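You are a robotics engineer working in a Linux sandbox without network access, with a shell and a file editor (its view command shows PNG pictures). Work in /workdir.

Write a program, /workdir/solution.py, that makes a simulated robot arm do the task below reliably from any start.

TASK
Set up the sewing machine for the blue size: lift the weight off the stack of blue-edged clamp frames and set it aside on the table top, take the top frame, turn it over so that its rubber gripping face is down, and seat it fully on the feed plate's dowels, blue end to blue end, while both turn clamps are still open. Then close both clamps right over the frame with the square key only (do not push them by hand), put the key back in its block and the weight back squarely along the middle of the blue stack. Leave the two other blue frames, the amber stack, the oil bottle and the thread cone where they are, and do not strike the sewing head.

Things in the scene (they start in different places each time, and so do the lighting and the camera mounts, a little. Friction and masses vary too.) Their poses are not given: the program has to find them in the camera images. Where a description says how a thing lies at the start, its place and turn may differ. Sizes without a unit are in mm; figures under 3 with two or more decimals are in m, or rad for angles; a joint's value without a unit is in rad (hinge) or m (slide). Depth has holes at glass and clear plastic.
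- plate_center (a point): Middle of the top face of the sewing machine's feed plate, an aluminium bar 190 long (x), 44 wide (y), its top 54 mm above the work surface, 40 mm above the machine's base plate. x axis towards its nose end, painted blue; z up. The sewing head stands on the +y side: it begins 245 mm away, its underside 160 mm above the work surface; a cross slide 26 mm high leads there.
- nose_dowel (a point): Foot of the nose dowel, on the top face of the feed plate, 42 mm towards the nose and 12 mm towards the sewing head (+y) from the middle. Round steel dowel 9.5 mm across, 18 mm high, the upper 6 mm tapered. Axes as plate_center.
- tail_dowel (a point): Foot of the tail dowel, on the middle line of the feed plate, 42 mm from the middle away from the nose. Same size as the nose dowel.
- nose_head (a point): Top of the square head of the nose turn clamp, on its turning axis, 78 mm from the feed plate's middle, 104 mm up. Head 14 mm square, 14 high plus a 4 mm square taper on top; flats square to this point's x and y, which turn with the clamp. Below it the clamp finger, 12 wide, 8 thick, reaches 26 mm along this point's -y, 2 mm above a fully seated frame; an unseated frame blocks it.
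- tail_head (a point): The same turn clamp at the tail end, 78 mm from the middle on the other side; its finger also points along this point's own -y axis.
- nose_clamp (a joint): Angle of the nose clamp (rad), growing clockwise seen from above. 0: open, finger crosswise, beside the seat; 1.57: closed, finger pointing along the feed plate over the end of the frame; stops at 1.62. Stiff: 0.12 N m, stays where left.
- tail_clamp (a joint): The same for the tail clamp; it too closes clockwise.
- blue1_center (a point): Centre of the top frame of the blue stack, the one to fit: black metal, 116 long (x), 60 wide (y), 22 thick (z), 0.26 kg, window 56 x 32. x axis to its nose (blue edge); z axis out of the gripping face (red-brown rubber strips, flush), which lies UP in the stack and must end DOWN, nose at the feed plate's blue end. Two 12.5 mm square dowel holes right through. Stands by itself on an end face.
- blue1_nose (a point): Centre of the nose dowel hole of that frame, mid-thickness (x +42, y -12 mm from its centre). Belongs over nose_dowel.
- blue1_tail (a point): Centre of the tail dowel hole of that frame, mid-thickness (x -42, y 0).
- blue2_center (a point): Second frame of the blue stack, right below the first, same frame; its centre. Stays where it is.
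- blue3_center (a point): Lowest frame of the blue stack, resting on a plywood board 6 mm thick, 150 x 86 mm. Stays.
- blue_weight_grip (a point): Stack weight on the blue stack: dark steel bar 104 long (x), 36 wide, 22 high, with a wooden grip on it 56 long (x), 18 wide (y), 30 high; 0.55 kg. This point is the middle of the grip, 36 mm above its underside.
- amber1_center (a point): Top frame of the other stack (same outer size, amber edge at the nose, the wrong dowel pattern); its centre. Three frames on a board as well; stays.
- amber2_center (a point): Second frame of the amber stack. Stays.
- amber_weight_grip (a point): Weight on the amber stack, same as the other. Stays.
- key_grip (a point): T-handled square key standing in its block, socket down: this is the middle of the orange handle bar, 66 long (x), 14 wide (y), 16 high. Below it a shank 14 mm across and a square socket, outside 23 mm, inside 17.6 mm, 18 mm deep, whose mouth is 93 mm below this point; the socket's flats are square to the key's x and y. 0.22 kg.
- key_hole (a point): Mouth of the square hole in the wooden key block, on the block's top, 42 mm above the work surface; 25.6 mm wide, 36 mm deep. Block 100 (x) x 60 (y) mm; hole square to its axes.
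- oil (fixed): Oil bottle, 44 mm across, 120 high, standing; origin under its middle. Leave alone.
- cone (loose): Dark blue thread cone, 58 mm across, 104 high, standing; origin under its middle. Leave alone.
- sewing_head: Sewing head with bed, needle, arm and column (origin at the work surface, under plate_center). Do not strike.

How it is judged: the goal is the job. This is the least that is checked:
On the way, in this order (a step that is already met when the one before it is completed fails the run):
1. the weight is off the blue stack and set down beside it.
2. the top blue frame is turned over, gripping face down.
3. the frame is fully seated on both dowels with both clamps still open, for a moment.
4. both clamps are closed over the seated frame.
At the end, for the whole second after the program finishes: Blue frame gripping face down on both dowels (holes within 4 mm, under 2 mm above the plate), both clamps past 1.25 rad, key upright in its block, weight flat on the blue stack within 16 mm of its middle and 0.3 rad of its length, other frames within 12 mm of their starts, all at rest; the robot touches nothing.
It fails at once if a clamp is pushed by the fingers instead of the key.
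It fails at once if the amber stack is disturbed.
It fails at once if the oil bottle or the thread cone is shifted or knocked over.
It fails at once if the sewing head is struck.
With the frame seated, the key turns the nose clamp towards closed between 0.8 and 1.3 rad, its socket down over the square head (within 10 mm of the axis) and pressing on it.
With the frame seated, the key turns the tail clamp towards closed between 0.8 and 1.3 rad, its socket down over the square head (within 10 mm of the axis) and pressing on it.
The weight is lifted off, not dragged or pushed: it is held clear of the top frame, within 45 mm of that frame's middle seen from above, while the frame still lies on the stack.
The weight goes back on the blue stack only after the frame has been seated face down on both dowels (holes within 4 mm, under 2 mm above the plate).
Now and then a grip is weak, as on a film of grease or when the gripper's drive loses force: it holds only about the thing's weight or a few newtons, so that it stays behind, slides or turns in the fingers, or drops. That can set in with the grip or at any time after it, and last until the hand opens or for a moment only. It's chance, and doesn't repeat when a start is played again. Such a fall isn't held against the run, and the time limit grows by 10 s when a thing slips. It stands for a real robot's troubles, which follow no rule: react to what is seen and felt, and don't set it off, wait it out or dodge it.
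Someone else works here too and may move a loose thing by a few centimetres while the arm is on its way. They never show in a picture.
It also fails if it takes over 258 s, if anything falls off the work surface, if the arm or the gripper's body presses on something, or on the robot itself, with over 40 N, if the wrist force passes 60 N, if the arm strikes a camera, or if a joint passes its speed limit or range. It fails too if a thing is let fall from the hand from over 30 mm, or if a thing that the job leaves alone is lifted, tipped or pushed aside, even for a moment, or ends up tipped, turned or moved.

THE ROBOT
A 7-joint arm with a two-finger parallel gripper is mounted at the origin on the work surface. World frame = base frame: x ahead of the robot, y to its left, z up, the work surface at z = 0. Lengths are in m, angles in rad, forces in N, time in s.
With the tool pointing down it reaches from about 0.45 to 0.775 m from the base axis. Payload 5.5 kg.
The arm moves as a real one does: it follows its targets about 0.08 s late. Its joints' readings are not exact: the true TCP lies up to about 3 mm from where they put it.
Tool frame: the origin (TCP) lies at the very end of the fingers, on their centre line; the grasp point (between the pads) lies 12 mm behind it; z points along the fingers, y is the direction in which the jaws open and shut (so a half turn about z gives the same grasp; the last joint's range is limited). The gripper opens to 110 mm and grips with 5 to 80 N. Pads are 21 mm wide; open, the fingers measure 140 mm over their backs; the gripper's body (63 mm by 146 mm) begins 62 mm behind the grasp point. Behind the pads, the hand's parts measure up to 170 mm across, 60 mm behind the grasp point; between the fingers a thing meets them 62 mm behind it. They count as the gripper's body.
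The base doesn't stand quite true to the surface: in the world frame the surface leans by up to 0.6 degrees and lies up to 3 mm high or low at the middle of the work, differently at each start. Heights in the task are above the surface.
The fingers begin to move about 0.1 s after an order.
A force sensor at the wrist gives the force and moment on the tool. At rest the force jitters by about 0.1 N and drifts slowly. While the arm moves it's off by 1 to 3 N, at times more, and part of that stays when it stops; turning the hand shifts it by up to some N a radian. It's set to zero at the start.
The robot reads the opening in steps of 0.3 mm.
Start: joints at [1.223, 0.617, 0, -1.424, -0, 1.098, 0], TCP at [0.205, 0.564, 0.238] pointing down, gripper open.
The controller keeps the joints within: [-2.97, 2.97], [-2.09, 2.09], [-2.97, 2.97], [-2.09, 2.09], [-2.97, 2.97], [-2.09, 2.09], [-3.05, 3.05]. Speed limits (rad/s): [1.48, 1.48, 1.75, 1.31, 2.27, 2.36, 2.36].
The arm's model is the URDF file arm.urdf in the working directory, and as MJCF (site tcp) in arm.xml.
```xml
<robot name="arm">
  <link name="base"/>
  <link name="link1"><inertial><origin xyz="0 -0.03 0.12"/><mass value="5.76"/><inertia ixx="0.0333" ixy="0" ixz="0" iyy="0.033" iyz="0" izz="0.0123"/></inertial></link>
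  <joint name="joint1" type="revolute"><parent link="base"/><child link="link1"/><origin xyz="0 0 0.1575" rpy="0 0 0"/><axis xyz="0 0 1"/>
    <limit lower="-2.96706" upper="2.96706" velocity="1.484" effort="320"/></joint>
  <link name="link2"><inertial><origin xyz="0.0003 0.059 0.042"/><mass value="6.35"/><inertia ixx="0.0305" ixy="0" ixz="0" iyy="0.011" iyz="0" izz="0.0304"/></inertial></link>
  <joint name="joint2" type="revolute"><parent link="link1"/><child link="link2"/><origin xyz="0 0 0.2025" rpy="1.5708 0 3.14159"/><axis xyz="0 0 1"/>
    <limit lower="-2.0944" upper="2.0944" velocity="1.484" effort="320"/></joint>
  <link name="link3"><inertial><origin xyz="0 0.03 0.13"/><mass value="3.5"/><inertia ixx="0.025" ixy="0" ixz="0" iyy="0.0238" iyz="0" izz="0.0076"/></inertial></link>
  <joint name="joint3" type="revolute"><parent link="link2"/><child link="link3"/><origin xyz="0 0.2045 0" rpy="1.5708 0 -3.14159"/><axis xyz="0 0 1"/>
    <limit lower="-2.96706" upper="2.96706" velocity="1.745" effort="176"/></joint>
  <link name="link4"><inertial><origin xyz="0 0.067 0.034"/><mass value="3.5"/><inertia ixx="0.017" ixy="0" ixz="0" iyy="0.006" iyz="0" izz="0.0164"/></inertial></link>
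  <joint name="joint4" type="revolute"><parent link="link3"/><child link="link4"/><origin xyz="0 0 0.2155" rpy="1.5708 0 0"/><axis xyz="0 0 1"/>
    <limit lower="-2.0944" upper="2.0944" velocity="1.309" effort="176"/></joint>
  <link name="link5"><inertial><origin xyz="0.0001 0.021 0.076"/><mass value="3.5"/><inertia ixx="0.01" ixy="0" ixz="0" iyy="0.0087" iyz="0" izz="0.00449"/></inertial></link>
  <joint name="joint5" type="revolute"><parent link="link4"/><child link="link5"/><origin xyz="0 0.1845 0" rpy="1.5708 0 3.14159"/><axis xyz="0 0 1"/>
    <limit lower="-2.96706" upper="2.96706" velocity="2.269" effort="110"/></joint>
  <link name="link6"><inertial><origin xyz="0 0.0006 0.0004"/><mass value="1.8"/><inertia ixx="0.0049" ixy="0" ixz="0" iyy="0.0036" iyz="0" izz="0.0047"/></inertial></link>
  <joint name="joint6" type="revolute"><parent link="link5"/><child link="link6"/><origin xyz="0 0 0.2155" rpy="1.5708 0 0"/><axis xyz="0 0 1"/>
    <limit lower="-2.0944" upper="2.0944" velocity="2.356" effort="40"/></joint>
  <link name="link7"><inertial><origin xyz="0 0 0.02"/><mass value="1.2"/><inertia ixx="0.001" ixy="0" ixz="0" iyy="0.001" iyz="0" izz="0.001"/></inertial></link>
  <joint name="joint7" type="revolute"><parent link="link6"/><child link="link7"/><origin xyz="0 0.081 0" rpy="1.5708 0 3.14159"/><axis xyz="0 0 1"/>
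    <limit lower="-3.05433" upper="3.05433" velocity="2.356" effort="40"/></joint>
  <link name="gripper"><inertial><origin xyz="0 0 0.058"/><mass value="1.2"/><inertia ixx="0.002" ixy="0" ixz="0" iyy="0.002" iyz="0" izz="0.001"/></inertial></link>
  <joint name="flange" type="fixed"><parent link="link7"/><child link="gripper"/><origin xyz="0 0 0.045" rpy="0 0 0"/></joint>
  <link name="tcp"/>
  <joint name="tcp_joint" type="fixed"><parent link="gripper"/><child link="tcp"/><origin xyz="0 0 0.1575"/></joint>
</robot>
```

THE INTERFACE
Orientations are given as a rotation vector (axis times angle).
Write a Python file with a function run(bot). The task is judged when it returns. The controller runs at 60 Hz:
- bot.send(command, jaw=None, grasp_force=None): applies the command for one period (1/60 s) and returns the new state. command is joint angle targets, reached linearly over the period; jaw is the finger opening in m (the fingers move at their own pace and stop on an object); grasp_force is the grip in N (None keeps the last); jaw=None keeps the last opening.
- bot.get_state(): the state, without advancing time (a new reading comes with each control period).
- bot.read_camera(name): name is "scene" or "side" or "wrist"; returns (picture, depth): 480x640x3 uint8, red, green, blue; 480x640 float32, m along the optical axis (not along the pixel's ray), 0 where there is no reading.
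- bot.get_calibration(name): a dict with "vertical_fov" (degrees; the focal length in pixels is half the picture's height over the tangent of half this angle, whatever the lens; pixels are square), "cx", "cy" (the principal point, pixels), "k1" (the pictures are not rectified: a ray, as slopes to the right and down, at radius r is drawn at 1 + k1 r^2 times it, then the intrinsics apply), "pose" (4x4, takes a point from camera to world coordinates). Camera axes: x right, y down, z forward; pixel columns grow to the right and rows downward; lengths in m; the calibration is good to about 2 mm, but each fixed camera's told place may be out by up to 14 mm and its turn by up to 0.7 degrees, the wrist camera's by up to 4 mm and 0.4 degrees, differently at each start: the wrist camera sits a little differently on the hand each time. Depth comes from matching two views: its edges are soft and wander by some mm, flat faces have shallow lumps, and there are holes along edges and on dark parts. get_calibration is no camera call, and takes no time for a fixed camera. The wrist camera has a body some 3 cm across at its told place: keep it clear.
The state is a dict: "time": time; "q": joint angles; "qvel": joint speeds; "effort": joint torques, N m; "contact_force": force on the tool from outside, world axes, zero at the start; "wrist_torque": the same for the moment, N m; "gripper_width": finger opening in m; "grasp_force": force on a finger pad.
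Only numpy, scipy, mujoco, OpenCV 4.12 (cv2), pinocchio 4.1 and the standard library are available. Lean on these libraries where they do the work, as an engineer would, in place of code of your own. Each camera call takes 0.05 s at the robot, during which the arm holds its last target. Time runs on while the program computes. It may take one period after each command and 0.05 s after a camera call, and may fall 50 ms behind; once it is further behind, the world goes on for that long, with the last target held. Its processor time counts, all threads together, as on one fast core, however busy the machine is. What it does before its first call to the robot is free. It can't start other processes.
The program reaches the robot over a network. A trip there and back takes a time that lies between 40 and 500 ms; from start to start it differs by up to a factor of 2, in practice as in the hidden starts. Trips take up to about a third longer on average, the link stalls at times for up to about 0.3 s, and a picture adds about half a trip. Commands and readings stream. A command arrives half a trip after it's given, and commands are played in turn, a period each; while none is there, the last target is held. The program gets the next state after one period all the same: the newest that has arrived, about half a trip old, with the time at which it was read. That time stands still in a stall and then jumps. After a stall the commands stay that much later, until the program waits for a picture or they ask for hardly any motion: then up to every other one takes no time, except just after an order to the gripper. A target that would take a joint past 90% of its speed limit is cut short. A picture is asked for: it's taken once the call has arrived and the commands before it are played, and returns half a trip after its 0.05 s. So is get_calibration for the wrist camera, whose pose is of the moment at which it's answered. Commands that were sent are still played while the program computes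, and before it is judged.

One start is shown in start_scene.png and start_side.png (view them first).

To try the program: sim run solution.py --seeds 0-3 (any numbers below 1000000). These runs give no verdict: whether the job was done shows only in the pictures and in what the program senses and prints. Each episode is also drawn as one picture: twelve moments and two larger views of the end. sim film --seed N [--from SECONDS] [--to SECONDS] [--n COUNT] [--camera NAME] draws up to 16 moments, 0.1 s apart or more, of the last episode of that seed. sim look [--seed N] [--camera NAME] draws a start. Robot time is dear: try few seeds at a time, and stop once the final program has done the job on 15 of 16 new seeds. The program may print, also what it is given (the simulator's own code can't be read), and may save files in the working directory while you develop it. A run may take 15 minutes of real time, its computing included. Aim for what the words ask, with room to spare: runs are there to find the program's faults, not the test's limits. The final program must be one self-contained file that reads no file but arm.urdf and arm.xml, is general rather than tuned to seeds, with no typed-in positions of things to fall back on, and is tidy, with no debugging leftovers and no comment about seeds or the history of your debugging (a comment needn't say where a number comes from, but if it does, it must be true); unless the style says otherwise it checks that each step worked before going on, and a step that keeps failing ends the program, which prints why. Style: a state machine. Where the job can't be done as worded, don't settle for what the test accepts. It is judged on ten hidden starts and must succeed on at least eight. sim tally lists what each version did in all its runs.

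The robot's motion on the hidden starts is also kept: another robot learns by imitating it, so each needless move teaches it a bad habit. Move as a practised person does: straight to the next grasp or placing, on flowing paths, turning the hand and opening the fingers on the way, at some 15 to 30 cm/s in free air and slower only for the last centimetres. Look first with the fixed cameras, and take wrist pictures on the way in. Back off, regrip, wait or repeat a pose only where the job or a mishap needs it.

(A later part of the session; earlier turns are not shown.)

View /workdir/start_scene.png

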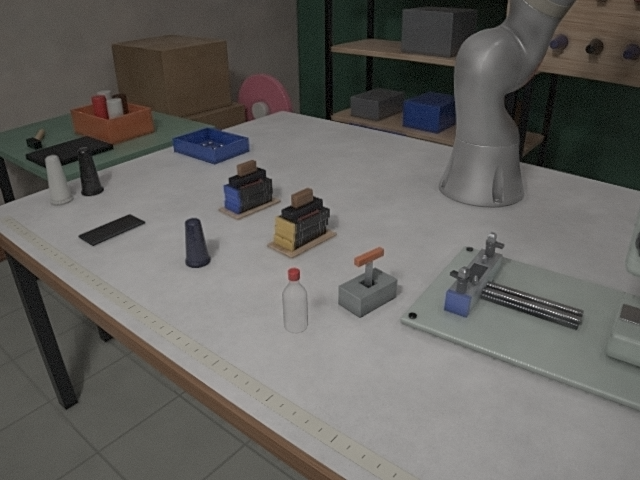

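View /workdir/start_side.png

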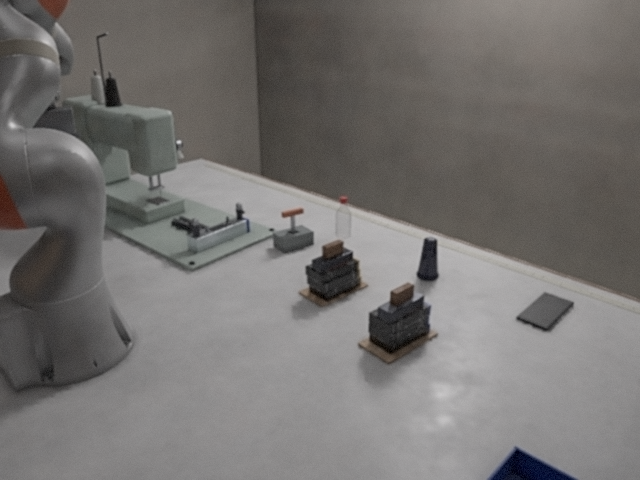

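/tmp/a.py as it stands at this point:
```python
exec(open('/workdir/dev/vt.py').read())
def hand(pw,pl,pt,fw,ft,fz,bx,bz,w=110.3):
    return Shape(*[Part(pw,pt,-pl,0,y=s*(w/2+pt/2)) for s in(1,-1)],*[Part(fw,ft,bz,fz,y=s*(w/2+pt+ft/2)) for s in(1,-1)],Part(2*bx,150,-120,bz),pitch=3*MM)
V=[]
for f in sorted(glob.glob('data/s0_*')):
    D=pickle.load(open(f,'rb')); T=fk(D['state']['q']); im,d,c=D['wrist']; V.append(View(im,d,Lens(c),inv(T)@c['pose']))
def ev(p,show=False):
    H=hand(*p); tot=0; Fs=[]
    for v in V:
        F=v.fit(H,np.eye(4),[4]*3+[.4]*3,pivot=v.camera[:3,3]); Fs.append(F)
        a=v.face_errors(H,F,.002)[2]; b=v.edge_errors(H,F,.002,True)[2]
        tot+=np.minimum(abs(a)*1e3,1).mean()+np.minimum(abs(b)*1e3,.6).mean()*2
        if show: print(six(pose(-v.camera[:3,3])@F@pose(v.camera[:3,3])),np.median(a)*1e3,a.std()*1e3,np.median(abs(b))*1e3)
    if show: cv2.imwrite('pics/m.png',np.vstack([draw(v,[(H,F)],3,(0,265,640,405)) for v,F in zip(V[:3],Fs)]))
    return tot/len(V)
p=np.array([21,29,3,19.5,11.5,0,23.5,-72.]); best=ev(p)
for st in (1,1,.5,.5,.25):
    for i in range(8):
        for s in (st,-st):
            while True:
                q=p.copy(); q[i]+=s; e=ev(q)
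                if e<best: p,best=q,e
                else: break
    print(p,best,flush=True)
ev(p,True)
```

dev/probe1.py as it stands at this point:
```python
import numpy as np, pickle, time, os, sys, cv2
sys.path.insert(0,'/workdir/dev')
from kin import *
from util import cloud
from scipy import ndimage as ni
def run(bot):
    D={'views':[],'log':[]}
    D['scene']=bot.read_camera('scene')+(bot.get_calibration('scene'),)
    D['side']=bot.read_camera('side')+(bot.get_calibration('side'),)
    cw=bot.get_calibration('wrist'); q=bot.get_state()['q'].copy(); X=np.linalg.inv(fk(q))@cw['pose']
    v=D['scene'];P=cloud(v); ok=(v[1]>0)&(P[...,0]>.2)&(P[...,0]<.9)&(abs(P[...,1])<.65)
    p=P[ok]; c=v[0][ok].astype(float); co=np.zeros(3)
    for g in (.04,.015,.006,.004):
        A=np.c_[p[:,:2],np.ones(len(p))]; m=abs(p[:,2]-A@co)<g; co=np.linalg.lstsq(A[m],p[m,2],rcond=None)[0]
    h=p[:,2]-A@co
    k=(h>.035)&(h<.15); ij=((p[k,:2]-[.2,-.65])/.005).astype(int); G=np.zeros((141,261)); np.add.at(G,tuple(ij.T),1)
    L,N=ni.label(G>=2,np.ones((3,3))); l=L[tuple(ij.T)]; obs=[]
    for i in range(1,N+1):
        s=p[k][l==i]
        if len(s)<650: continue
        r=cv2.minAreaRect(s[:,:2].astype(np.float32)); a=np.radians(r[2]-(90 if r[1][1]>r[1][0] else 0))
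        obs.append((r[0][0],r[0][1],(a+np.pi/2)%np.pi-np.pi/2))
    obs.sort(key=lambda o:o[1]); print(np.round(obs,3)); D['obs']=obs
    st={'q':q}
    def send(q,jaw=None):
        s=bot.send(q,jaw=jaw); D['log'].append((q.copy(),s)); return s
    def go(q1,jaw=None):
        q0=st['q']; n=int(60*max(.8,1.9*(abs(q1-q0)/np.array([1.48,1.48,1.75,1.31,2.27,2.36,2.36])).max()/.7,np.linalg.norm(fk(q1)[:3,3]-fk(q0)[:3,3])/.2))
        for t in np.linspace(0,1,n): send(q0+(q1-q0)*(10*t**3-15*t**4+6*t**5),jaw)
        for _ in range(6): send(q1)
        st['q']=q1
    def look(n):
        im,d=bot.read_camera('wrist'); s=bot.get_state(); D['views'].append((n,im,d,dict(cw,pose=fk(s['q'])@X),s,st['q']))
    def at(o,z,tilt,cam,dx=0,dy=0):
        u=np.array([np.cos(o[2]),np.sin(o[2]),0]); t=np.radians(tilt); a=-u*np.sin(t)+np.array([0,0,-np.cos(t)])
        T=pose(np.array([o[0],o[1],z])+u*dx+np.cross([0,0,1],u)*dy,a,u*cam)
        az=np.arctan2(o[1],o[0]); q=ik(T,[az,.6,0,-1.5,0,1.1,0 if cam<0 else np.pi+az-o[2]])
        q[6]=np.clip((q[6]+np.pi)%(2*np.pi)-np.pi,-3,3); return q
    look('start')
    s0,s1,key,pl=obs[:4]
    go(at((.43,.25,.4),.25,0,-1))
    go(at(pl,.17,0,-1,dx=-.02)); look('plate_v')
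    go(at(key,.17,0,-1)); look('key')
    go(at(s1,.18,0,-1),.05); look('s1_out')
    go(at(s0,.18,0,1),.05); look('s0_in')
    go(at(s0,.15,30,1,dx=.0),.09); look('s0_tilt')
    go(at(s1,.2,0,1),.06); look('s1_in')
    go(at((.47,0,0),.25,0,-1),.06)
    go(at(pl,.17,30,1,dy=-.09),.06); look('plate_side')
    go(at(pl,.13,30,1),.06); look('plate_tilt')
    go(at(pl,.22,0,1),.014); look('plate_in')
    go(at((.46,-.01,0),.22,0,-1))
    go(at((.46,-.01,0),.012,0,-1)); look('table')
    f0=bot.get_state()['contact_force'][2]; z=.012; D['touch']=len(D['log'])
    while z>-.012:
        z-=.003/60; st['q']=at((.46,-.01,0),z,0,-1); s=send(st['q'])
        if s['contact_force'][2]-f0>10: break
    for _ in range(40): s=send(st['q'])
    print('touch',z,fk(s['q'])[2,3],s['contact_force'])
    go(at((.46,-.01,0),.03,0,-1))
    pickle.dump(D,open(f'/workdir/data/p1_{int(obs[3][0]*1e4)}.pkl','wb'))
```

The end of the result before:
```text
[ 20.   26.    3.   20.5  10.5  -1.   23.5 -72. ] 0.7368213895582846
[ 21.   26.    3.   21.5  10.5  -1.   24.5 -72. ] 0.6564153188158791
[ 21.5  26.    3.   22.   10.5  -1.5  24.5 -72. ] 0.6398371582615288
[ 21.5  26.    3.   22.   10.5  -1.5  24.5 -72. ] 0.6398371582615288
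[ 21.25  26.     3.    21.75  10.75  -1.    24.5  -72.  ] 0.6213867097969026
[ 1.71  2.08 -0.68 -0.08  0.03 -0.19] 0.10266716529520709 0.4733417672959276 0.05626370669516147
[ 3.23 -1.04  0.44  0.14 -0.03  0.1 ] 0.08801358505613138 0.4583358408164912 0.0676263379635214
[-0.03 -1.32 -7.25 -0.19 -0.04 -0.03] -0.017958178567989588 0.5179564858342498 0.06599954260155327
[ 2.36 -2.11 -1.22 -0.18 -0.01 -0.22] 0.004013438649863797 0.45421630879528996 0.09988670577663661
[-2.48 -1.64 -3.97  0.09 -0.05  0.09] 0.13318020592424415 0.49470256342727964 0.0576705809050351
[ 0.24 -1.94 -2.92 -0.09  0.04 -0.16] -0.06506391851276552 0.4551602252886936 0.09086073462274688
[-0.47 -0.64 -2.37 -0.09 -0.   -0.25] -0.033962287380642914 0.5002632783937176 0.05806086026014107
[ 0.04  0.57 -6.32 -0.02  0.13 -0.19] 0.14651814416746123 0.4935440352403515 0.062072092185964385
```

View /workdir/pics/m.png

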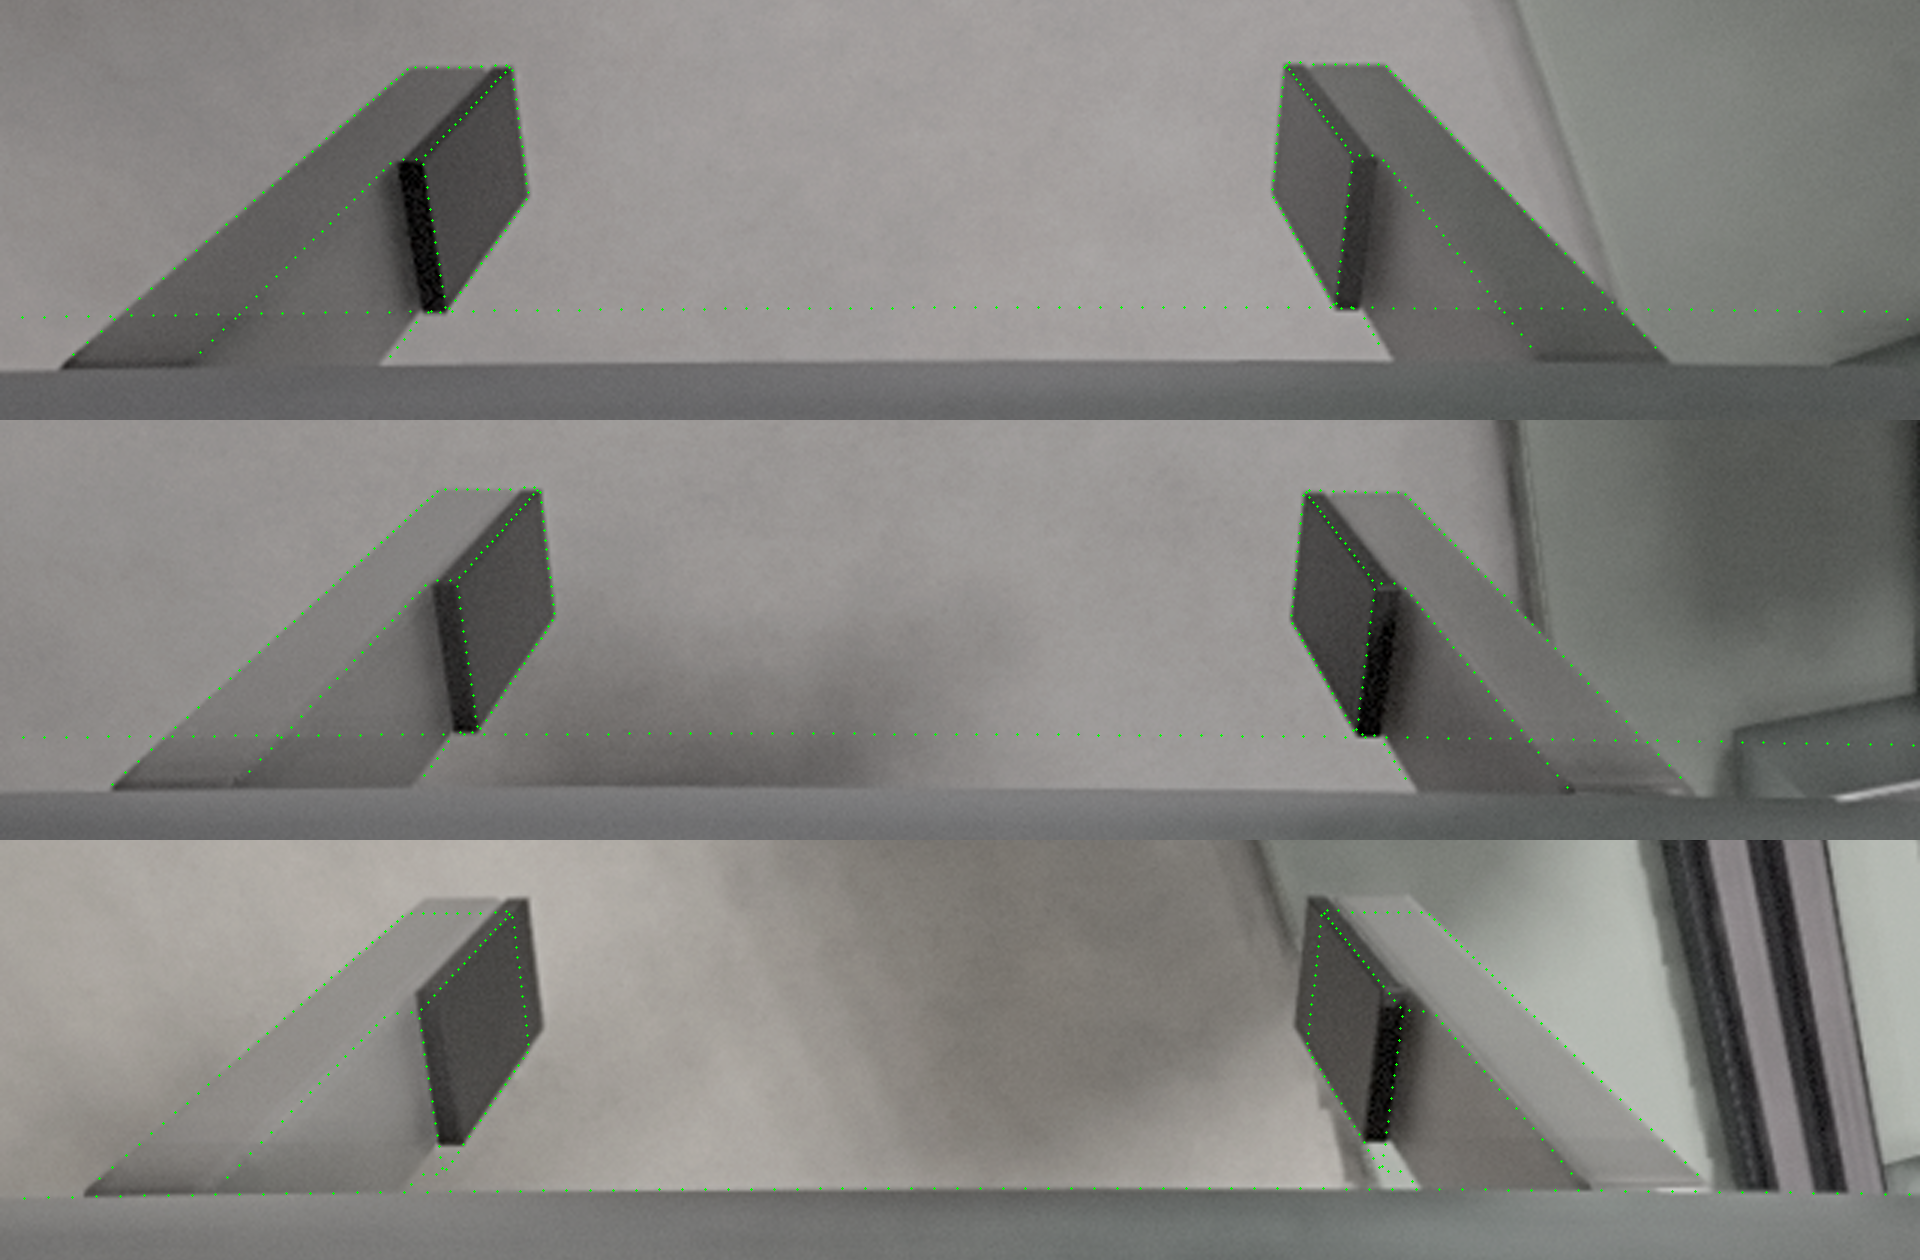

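```bash
cd /workdir; sed -i 's/p=np.array(\[21,29,3,19.5,11.5,0,23.5,-72.\])/p=np.array([21,26,3,21.5,11,-.5,24.5,-77.])/; s/for st in (1,1,.5,.5,.25)/for st in (.5,.5,.25,.25)/' /tmp/a.py; OMP_NUM_THREADS=1 python3 /tmp/a.py
```

View /workdir/pics/m.png

```text
[ 21.   26.    3.   21.5  11.   -0.5  24.5 -77.5] 0.5908261157046187
[ 21.   26.    3.   21.5  11.   -1.   24.5 -77.5] 0.5868270513840956
[ 20.75  26.25   3.    21.5   11.    -0.75  24.25 -77.5 ] 0.5731072935272448
[ 20.75  26.25   3.    21.5   11.    -0.75  24.25 -77.5 ] 0.5731072935272448
[ 1.51  2.15 -0.29 -0.06  0.17 -0.2 ] 0.18372055153113442 0.43691205326816174 0.041745494162532724
[ 3.03 -1.06  0.7   0.14  0.1   0.1 ] 0.18790418922141544 0.42840750491333573 0.06185891279770094
[-0.36 -1.09 -1.41 -0.16  0.16 -0.08] 0.11280048563907276 0.45696199782450103 0.06752387067442597
[ 2.13 -2.04 -0.94 -0.18  0.12 -0.25] 0.07754683849535819 0.4736458174085163 0.07817450174457156
[-2.65 -1.5   1.9   0.11  0.06  0.06] 0.25715413090705863 0.4408260544816482 0.05663901253820764
[ 0.03 -2.   -2.46 -0.11  0.19 -0.16] -0.00659666649497293 0.45523811393353936 0.03929215359770676
[-0.78 -0.62  3.51 -0.09  0.2  -0.26] 0.09203225921923931 0.4283427150620153 0.04690549688967348
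[-0.19  0.9  -0.46  0.05  0.3  -0.27] 0.2561363979569146 0.44847613236573164 0.05271420620146047
```

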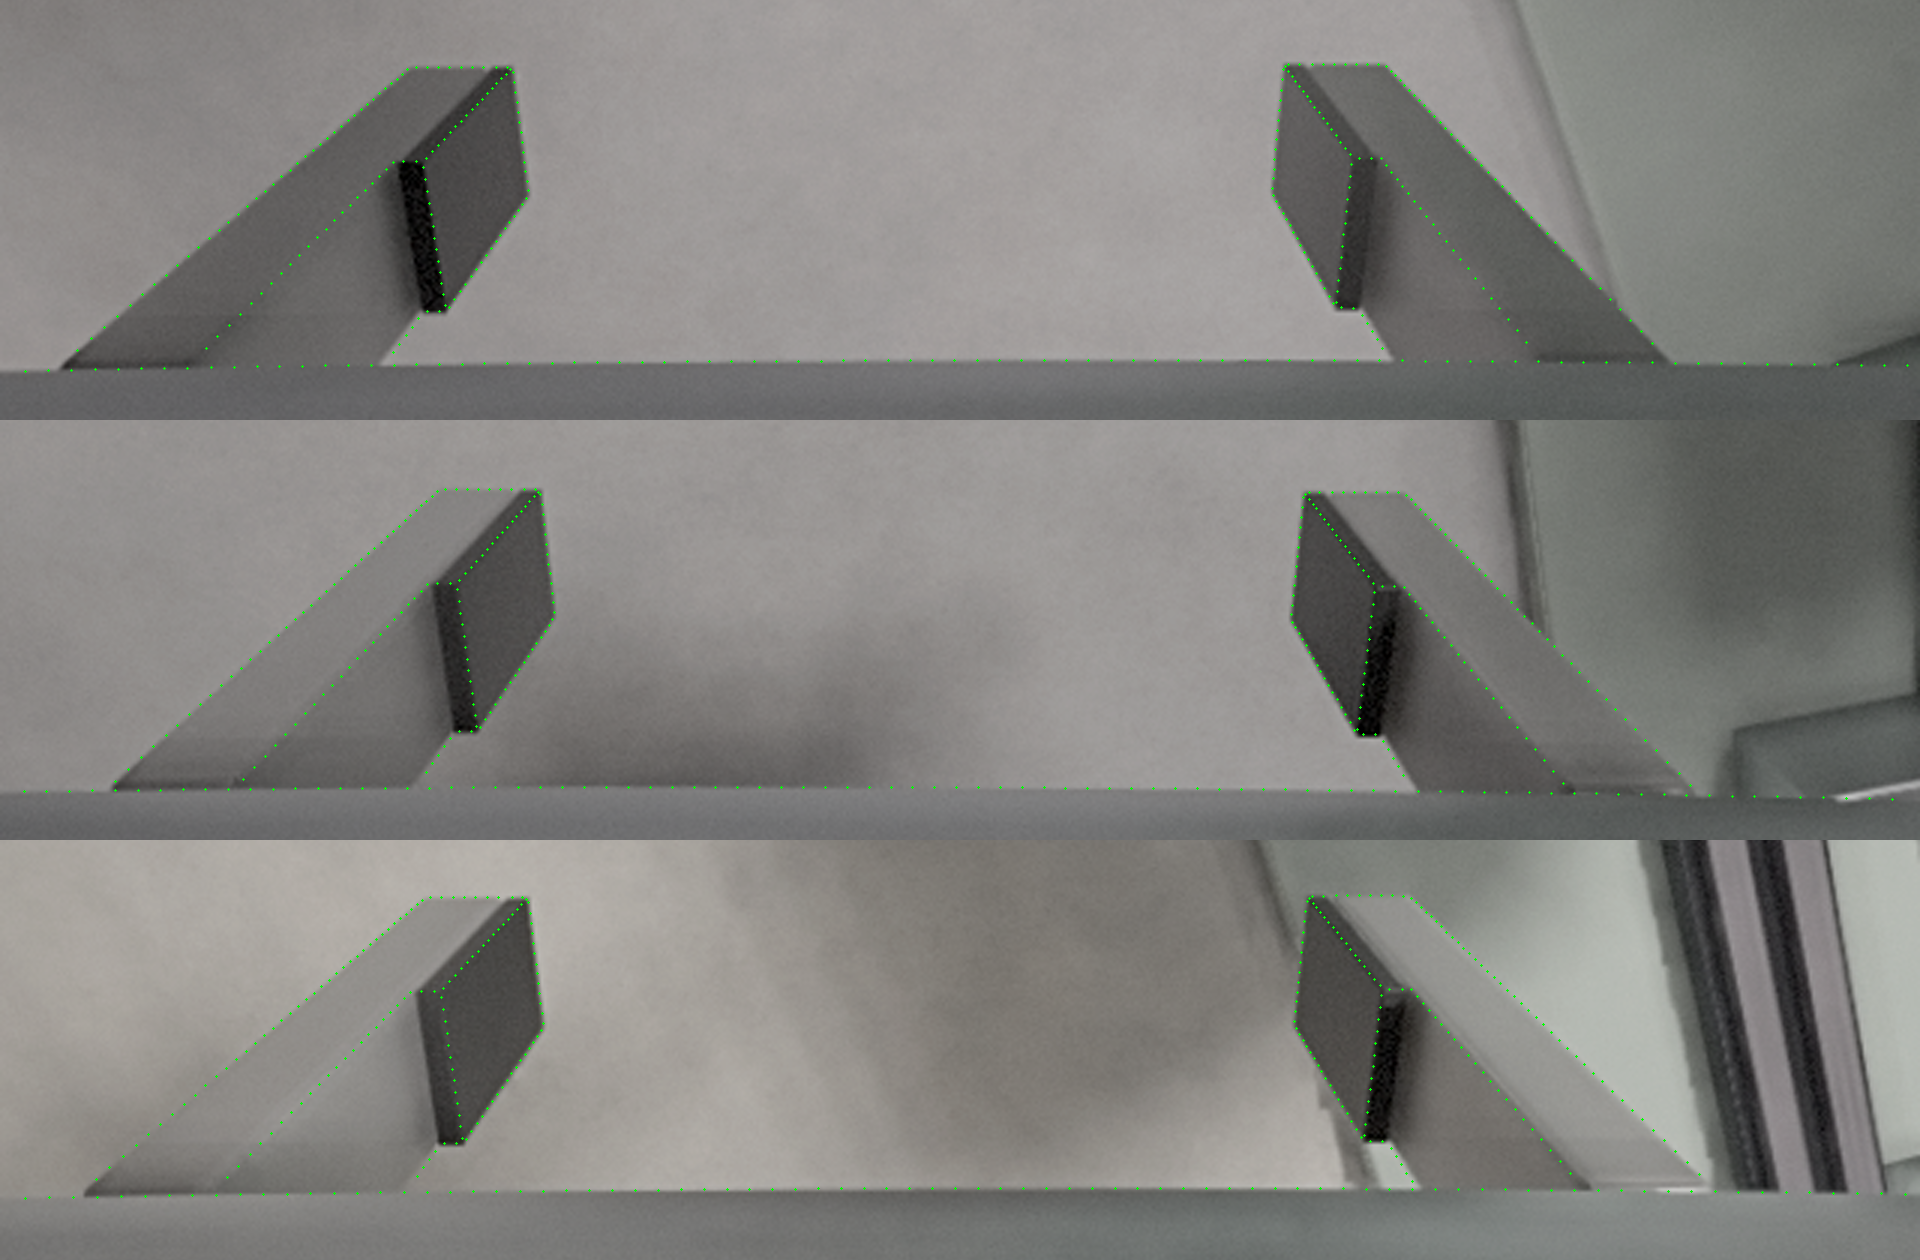

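```bash
cd /workdir; cat >> dev/vt.py <<'E'
def hand(w,pw=20.8,pl=26.2,pt=3,fw=21.5,ft=11,fz=-.75,bx=24.3,bz=-77.5):
    return Shape(*[Part(pw,pt,-pl,0,y=s*(w/2+pt/2)) for s in(1,-1)],*[Part(fw,ft,bz,fz,y=s*(w/2+pt+ft/2)) for s in(1,-1)],Part(2*bx,150,-120,bz),pitch=3*MM)
E
cat > /tmp/a.py <<'E'
exec(open('/workdir/dev/vt.py').read())
D=pickle.load(open('data/p1_5662.pkl','rb')); L=Lens(D['views'][0][3]); V={}
for n,im,d,c,s,q in D['views']:
    T=fk(s['q']); v=View(im,d,L,inv(T)@c['pose']); F=v.fit(hand(s['gripper_width']*1e3),np.eye(4),[4]*3+[.4]*3,pivot=v.camera[:3,3])
    print(n,six(pose(-v.camera[:3,3])@F@pose(v.camera[:3,3])))
    if n=='start': M=inv(F)@v.camera
    V[n]=View(im,d,L,T@M)
    p,_=V[n].cloud(4); co=np.zeros(3); A=np.c_[p[:,:2]-[.55,0],np.ones(len(p))]
    for g in (.007,.004,.002,.0015):
        m=abs(p[:,2]-A@co)<g; co=np.linalg.lstsq(A[m],p[m,2],rcond=None)[0]
    print('     table',co*1e3,m.sum(),(p[m,2]-A[m]@co).std()*1e3)
PL=Shape(Part(190,44,-40,0),Part(9.5,9.5,0,18,42,12,round=True),Part(9.5,9.5,0,18,-42,0,round=True),*[Part(18,18,0,24,x,round=True) for x in(78,-78)])
o=D['obs'][3]; T0=pose((o[0],o[1],.054))@spin(Z,o[2]); ims=[]
for n in ('plate_v','plate_side','plate_tilt','plate_in'):
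    v=V[n]; t=time.time(); T,s=v.match(PL,T0,.03,np.arange(-3,4)*.05); t1=time.time(); T=v.fit(PL,T,[9,9,5,1,1,6]); print(n,s,six(T),v.support(PL,T),t1-t,time.time()-t1)
    ims.append(draw(v,[(PL,T)],3,(200,40,520,390))[:,:0+960])
    p,c=v.cloud(1); p=apply(inv(T),p)*1e3
    if n in('plate_v','plate_in'):
        H=np.zeros((900,1200,3),np.uint8); Zz=np.zeros((900,1200),np.uint8); 
        for u,k in zip(p,c):
            i,j=int(450-u[0]*2.5),int(900-u[1]*2.5)
            if 0<=i<900 and 0<=j<1200 and u[2]<60: Zz[i-1:i+2,j-1:j+2]=np.clip((u[2]+60)*2.1,1,255)
        cv2.imwrite(f'pics/{n}.png',cv2.applyColorMap(Zz,cv2.COLORMAP_TURBO))
        print('slide z',np.percentile(p[(abs(p[:,0])<25)&(p[:,1]>50)&(p[:,1]<150),2],[10,50,90]))
    for x in (78,-78):
        r=norm(p[:,:2]-[x,0],axis=1); print('   ',[(z,np.percentile(r[(r<14)&(abs(p[:,2]-z)<1)],[50,90]).round(1)) for z in (5,12,20,26,32,40,50) if ((r<14)&(abs(p[:,2]-z)<1)).sum()>10])
cv2.imwrite('pics/m.png',np.vstack([np.hstack(ims[:2]),np.hstack(ims[2:])]))
# sewing head extents from the fixed cameras
for n in ('scene','side'):
    im,d,c=D[n]; p,_=View(im,d,Lens(c),c['pose']).cloud(1); p=apply(inv(T),p)*1e3; p[:,2]+=54
    for z in (30,60,100,150,200,250,300,350,400,450):
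        k=(abs(p[:,2]-z-25)<25)&(p[:,1]>200)&(p[:,1]<420)&(abs(p[:,0])<180)
        if k.sum()>20: print(n,z,np.percentile(p[k,0],[1,99]),np.percentile(p[k,1],[1,99]))
E
python3 /tmp/a.py
```

View /workdir/pics/m.png

View /workdir/pics/plate_in.png

```text
start [ 1.65  2.12 -0.27 -0.07  0.13 -0.19]
     table [-6.12  5.55 -1.81] 9853 0.674687723726514
plate_v [ 1.56  2.08 -0.33 -0.07  0.17 -0.18]
     table [-2.17  1.59  0.38] 4522 0.645800368206317
key [ 1.68  1.97 -0.33 -0.11  0.09 -0.14]
     table [-2.21 -0.39  0.07] 10539 0.651030017386347
s1_out [ 1.39  1.91 -0.64 -0.06  0.12 -0.17]
     table [-2.39 -2.95  0.34] 11178 0.6610398136960047
s0_in [ 1.33  1.96 -0.65 -0.04  0.14 -0.17]
     table [-4.92 -4.26 -0.29] 11263 0.6594968225799157
s0_tilt [ 1.52  2.04 -0.29 -0.06  0.18 -0.22]
     table [-4.66 -3.01 -0.36] 11084 0.6312917890860298
s1_in [ 1.43  1.8  -0.45 -0.1   0.16 -0.12]
     table [-3.75 -3.1   0.29] 10785 0.6615610113059915
plate_side [ 1.35  1.85 -0.61 -0.07  0.14 -0.17]
     table [-3.69  0.88 -0.14] 9683 0.642642074876866
plate_tilt [ 1.32  1.96 -0.65 -0.04  0.13 -0.19]
     table [-3.34  1.42 -0.32] 8082 0.6112065688756095
plate_in [ 1.37  1.76 -0.75 -0.19  0.05 -0.05]
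     table [-3.21  0.84  0.44] 6181 0.6772753467551543
table [ 1.33  1.68 -0.83 -0.17  0.07 -0.07]
     table [-1.91 -0.65  0.92] 14315 0.6002946049020534
plate_v 0.757 [568.38 213.47  54.92   0.07   0.06   5.56] 0.8203266787658803 0.011533021926879883 0.013916254043579102
slide z [-28.62 -22.61 161.73]
    [(12, array([12.9, 13.8])), (20, array([11.7, 12.1])), (26, array([11.1, 11.3])), (32, array([10.4, 12.9])), (40, array([8.3, 9.3])), (50, array([3.8, 5.7]))]
    [(5, array([ 9.6, 10.5])), (12, array([ 9.7, 10.9])), (20, array([ 9.8, 10.2])), (26, array([10.7, 11.3])), (32, array([10. , 12.8])), (40, array([7.6, 9.1])), (50, array([3.7, 5.5]))]
plate_side 0.5836666666666667 [567.02 212.97  54.39  -0.35  -0.09   5.11] 0.48643592142188957 0.01141500473022461 0.012319326400756836
    []
    [(5, array([10.1, 10.9])), (12, array([10.3, 11.6])), (20, array([10.6, 11. ])), (26, array([11.3, 11.8])), (32, array([10.4, 12.9])), (40, array([8.4, 9.6])), (50, array([3.8, 6.3]))]
plate_tilt 0.5703333333333334 [568.45 213.03  54.18   0.03  -0.12   5.75] 0.6179159049360147 0.012659549713134766 0.013756036758422852
    []
    [(5, array([9.1, 9.9])), (12, array([ 9.1, 10. ])), (20, array([ 9.4, 11.9])), (26, array([10.1, 11.5])), (32, array([ 9.7, 12.8])), (40, array([7.5, 8.6])), (50, array([4. , 5.7]))]
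plate_in 0.6836666666666666 [568.57 213.87  54.85  -0.27   0.23   5.58] 0.6302367941712204 0.012522459030151367 0.01466059684753418
slide z [-28.3  -23.55 -21.02]
    [(5, array([11.4, 13.2])), (32, array([12.3, 13.4]))]
    [(5, array([13.2, 13.7])), (20, array([12.1, 12.6])), (26, array([11.2, 12.3])), (32, array([10.4, 12.7])), (40, array([8.3, 9. ])), (50, array([3.9, 6.1]))]
scene 30 [-72.93  80.47] [256.04 335.43]
scene 60 [-91.73  27.72] [286.55 324.08]
scene 100 [-118.46   43.36] [243.97 302.42]
scene 150 [  9.45 106.06] [241.03 296.58]
scene 200 [17.96 92.11] [239.43 282.62]
scene 250 [-10.95  68.13] [237.03 266.99]
scene 300 [-37.6   65.76] [236.3 254.3]
side 30 [-77.18  80.21] [244.38 417.02]
side 60 [-58.86  85.93] [287.13 414.8 ]
side 100 [-31.93 105.65] [254.28 411.41]
side 150 [-58.54  99.19] [224.42 328.52]
side 200 [-63.08  92.36] [224.82 411.67]
side 250 [-64.75  88.06] [224.22 414.8 ]
side 300 [-63.75  50.33] [225.65 416.  ]
```

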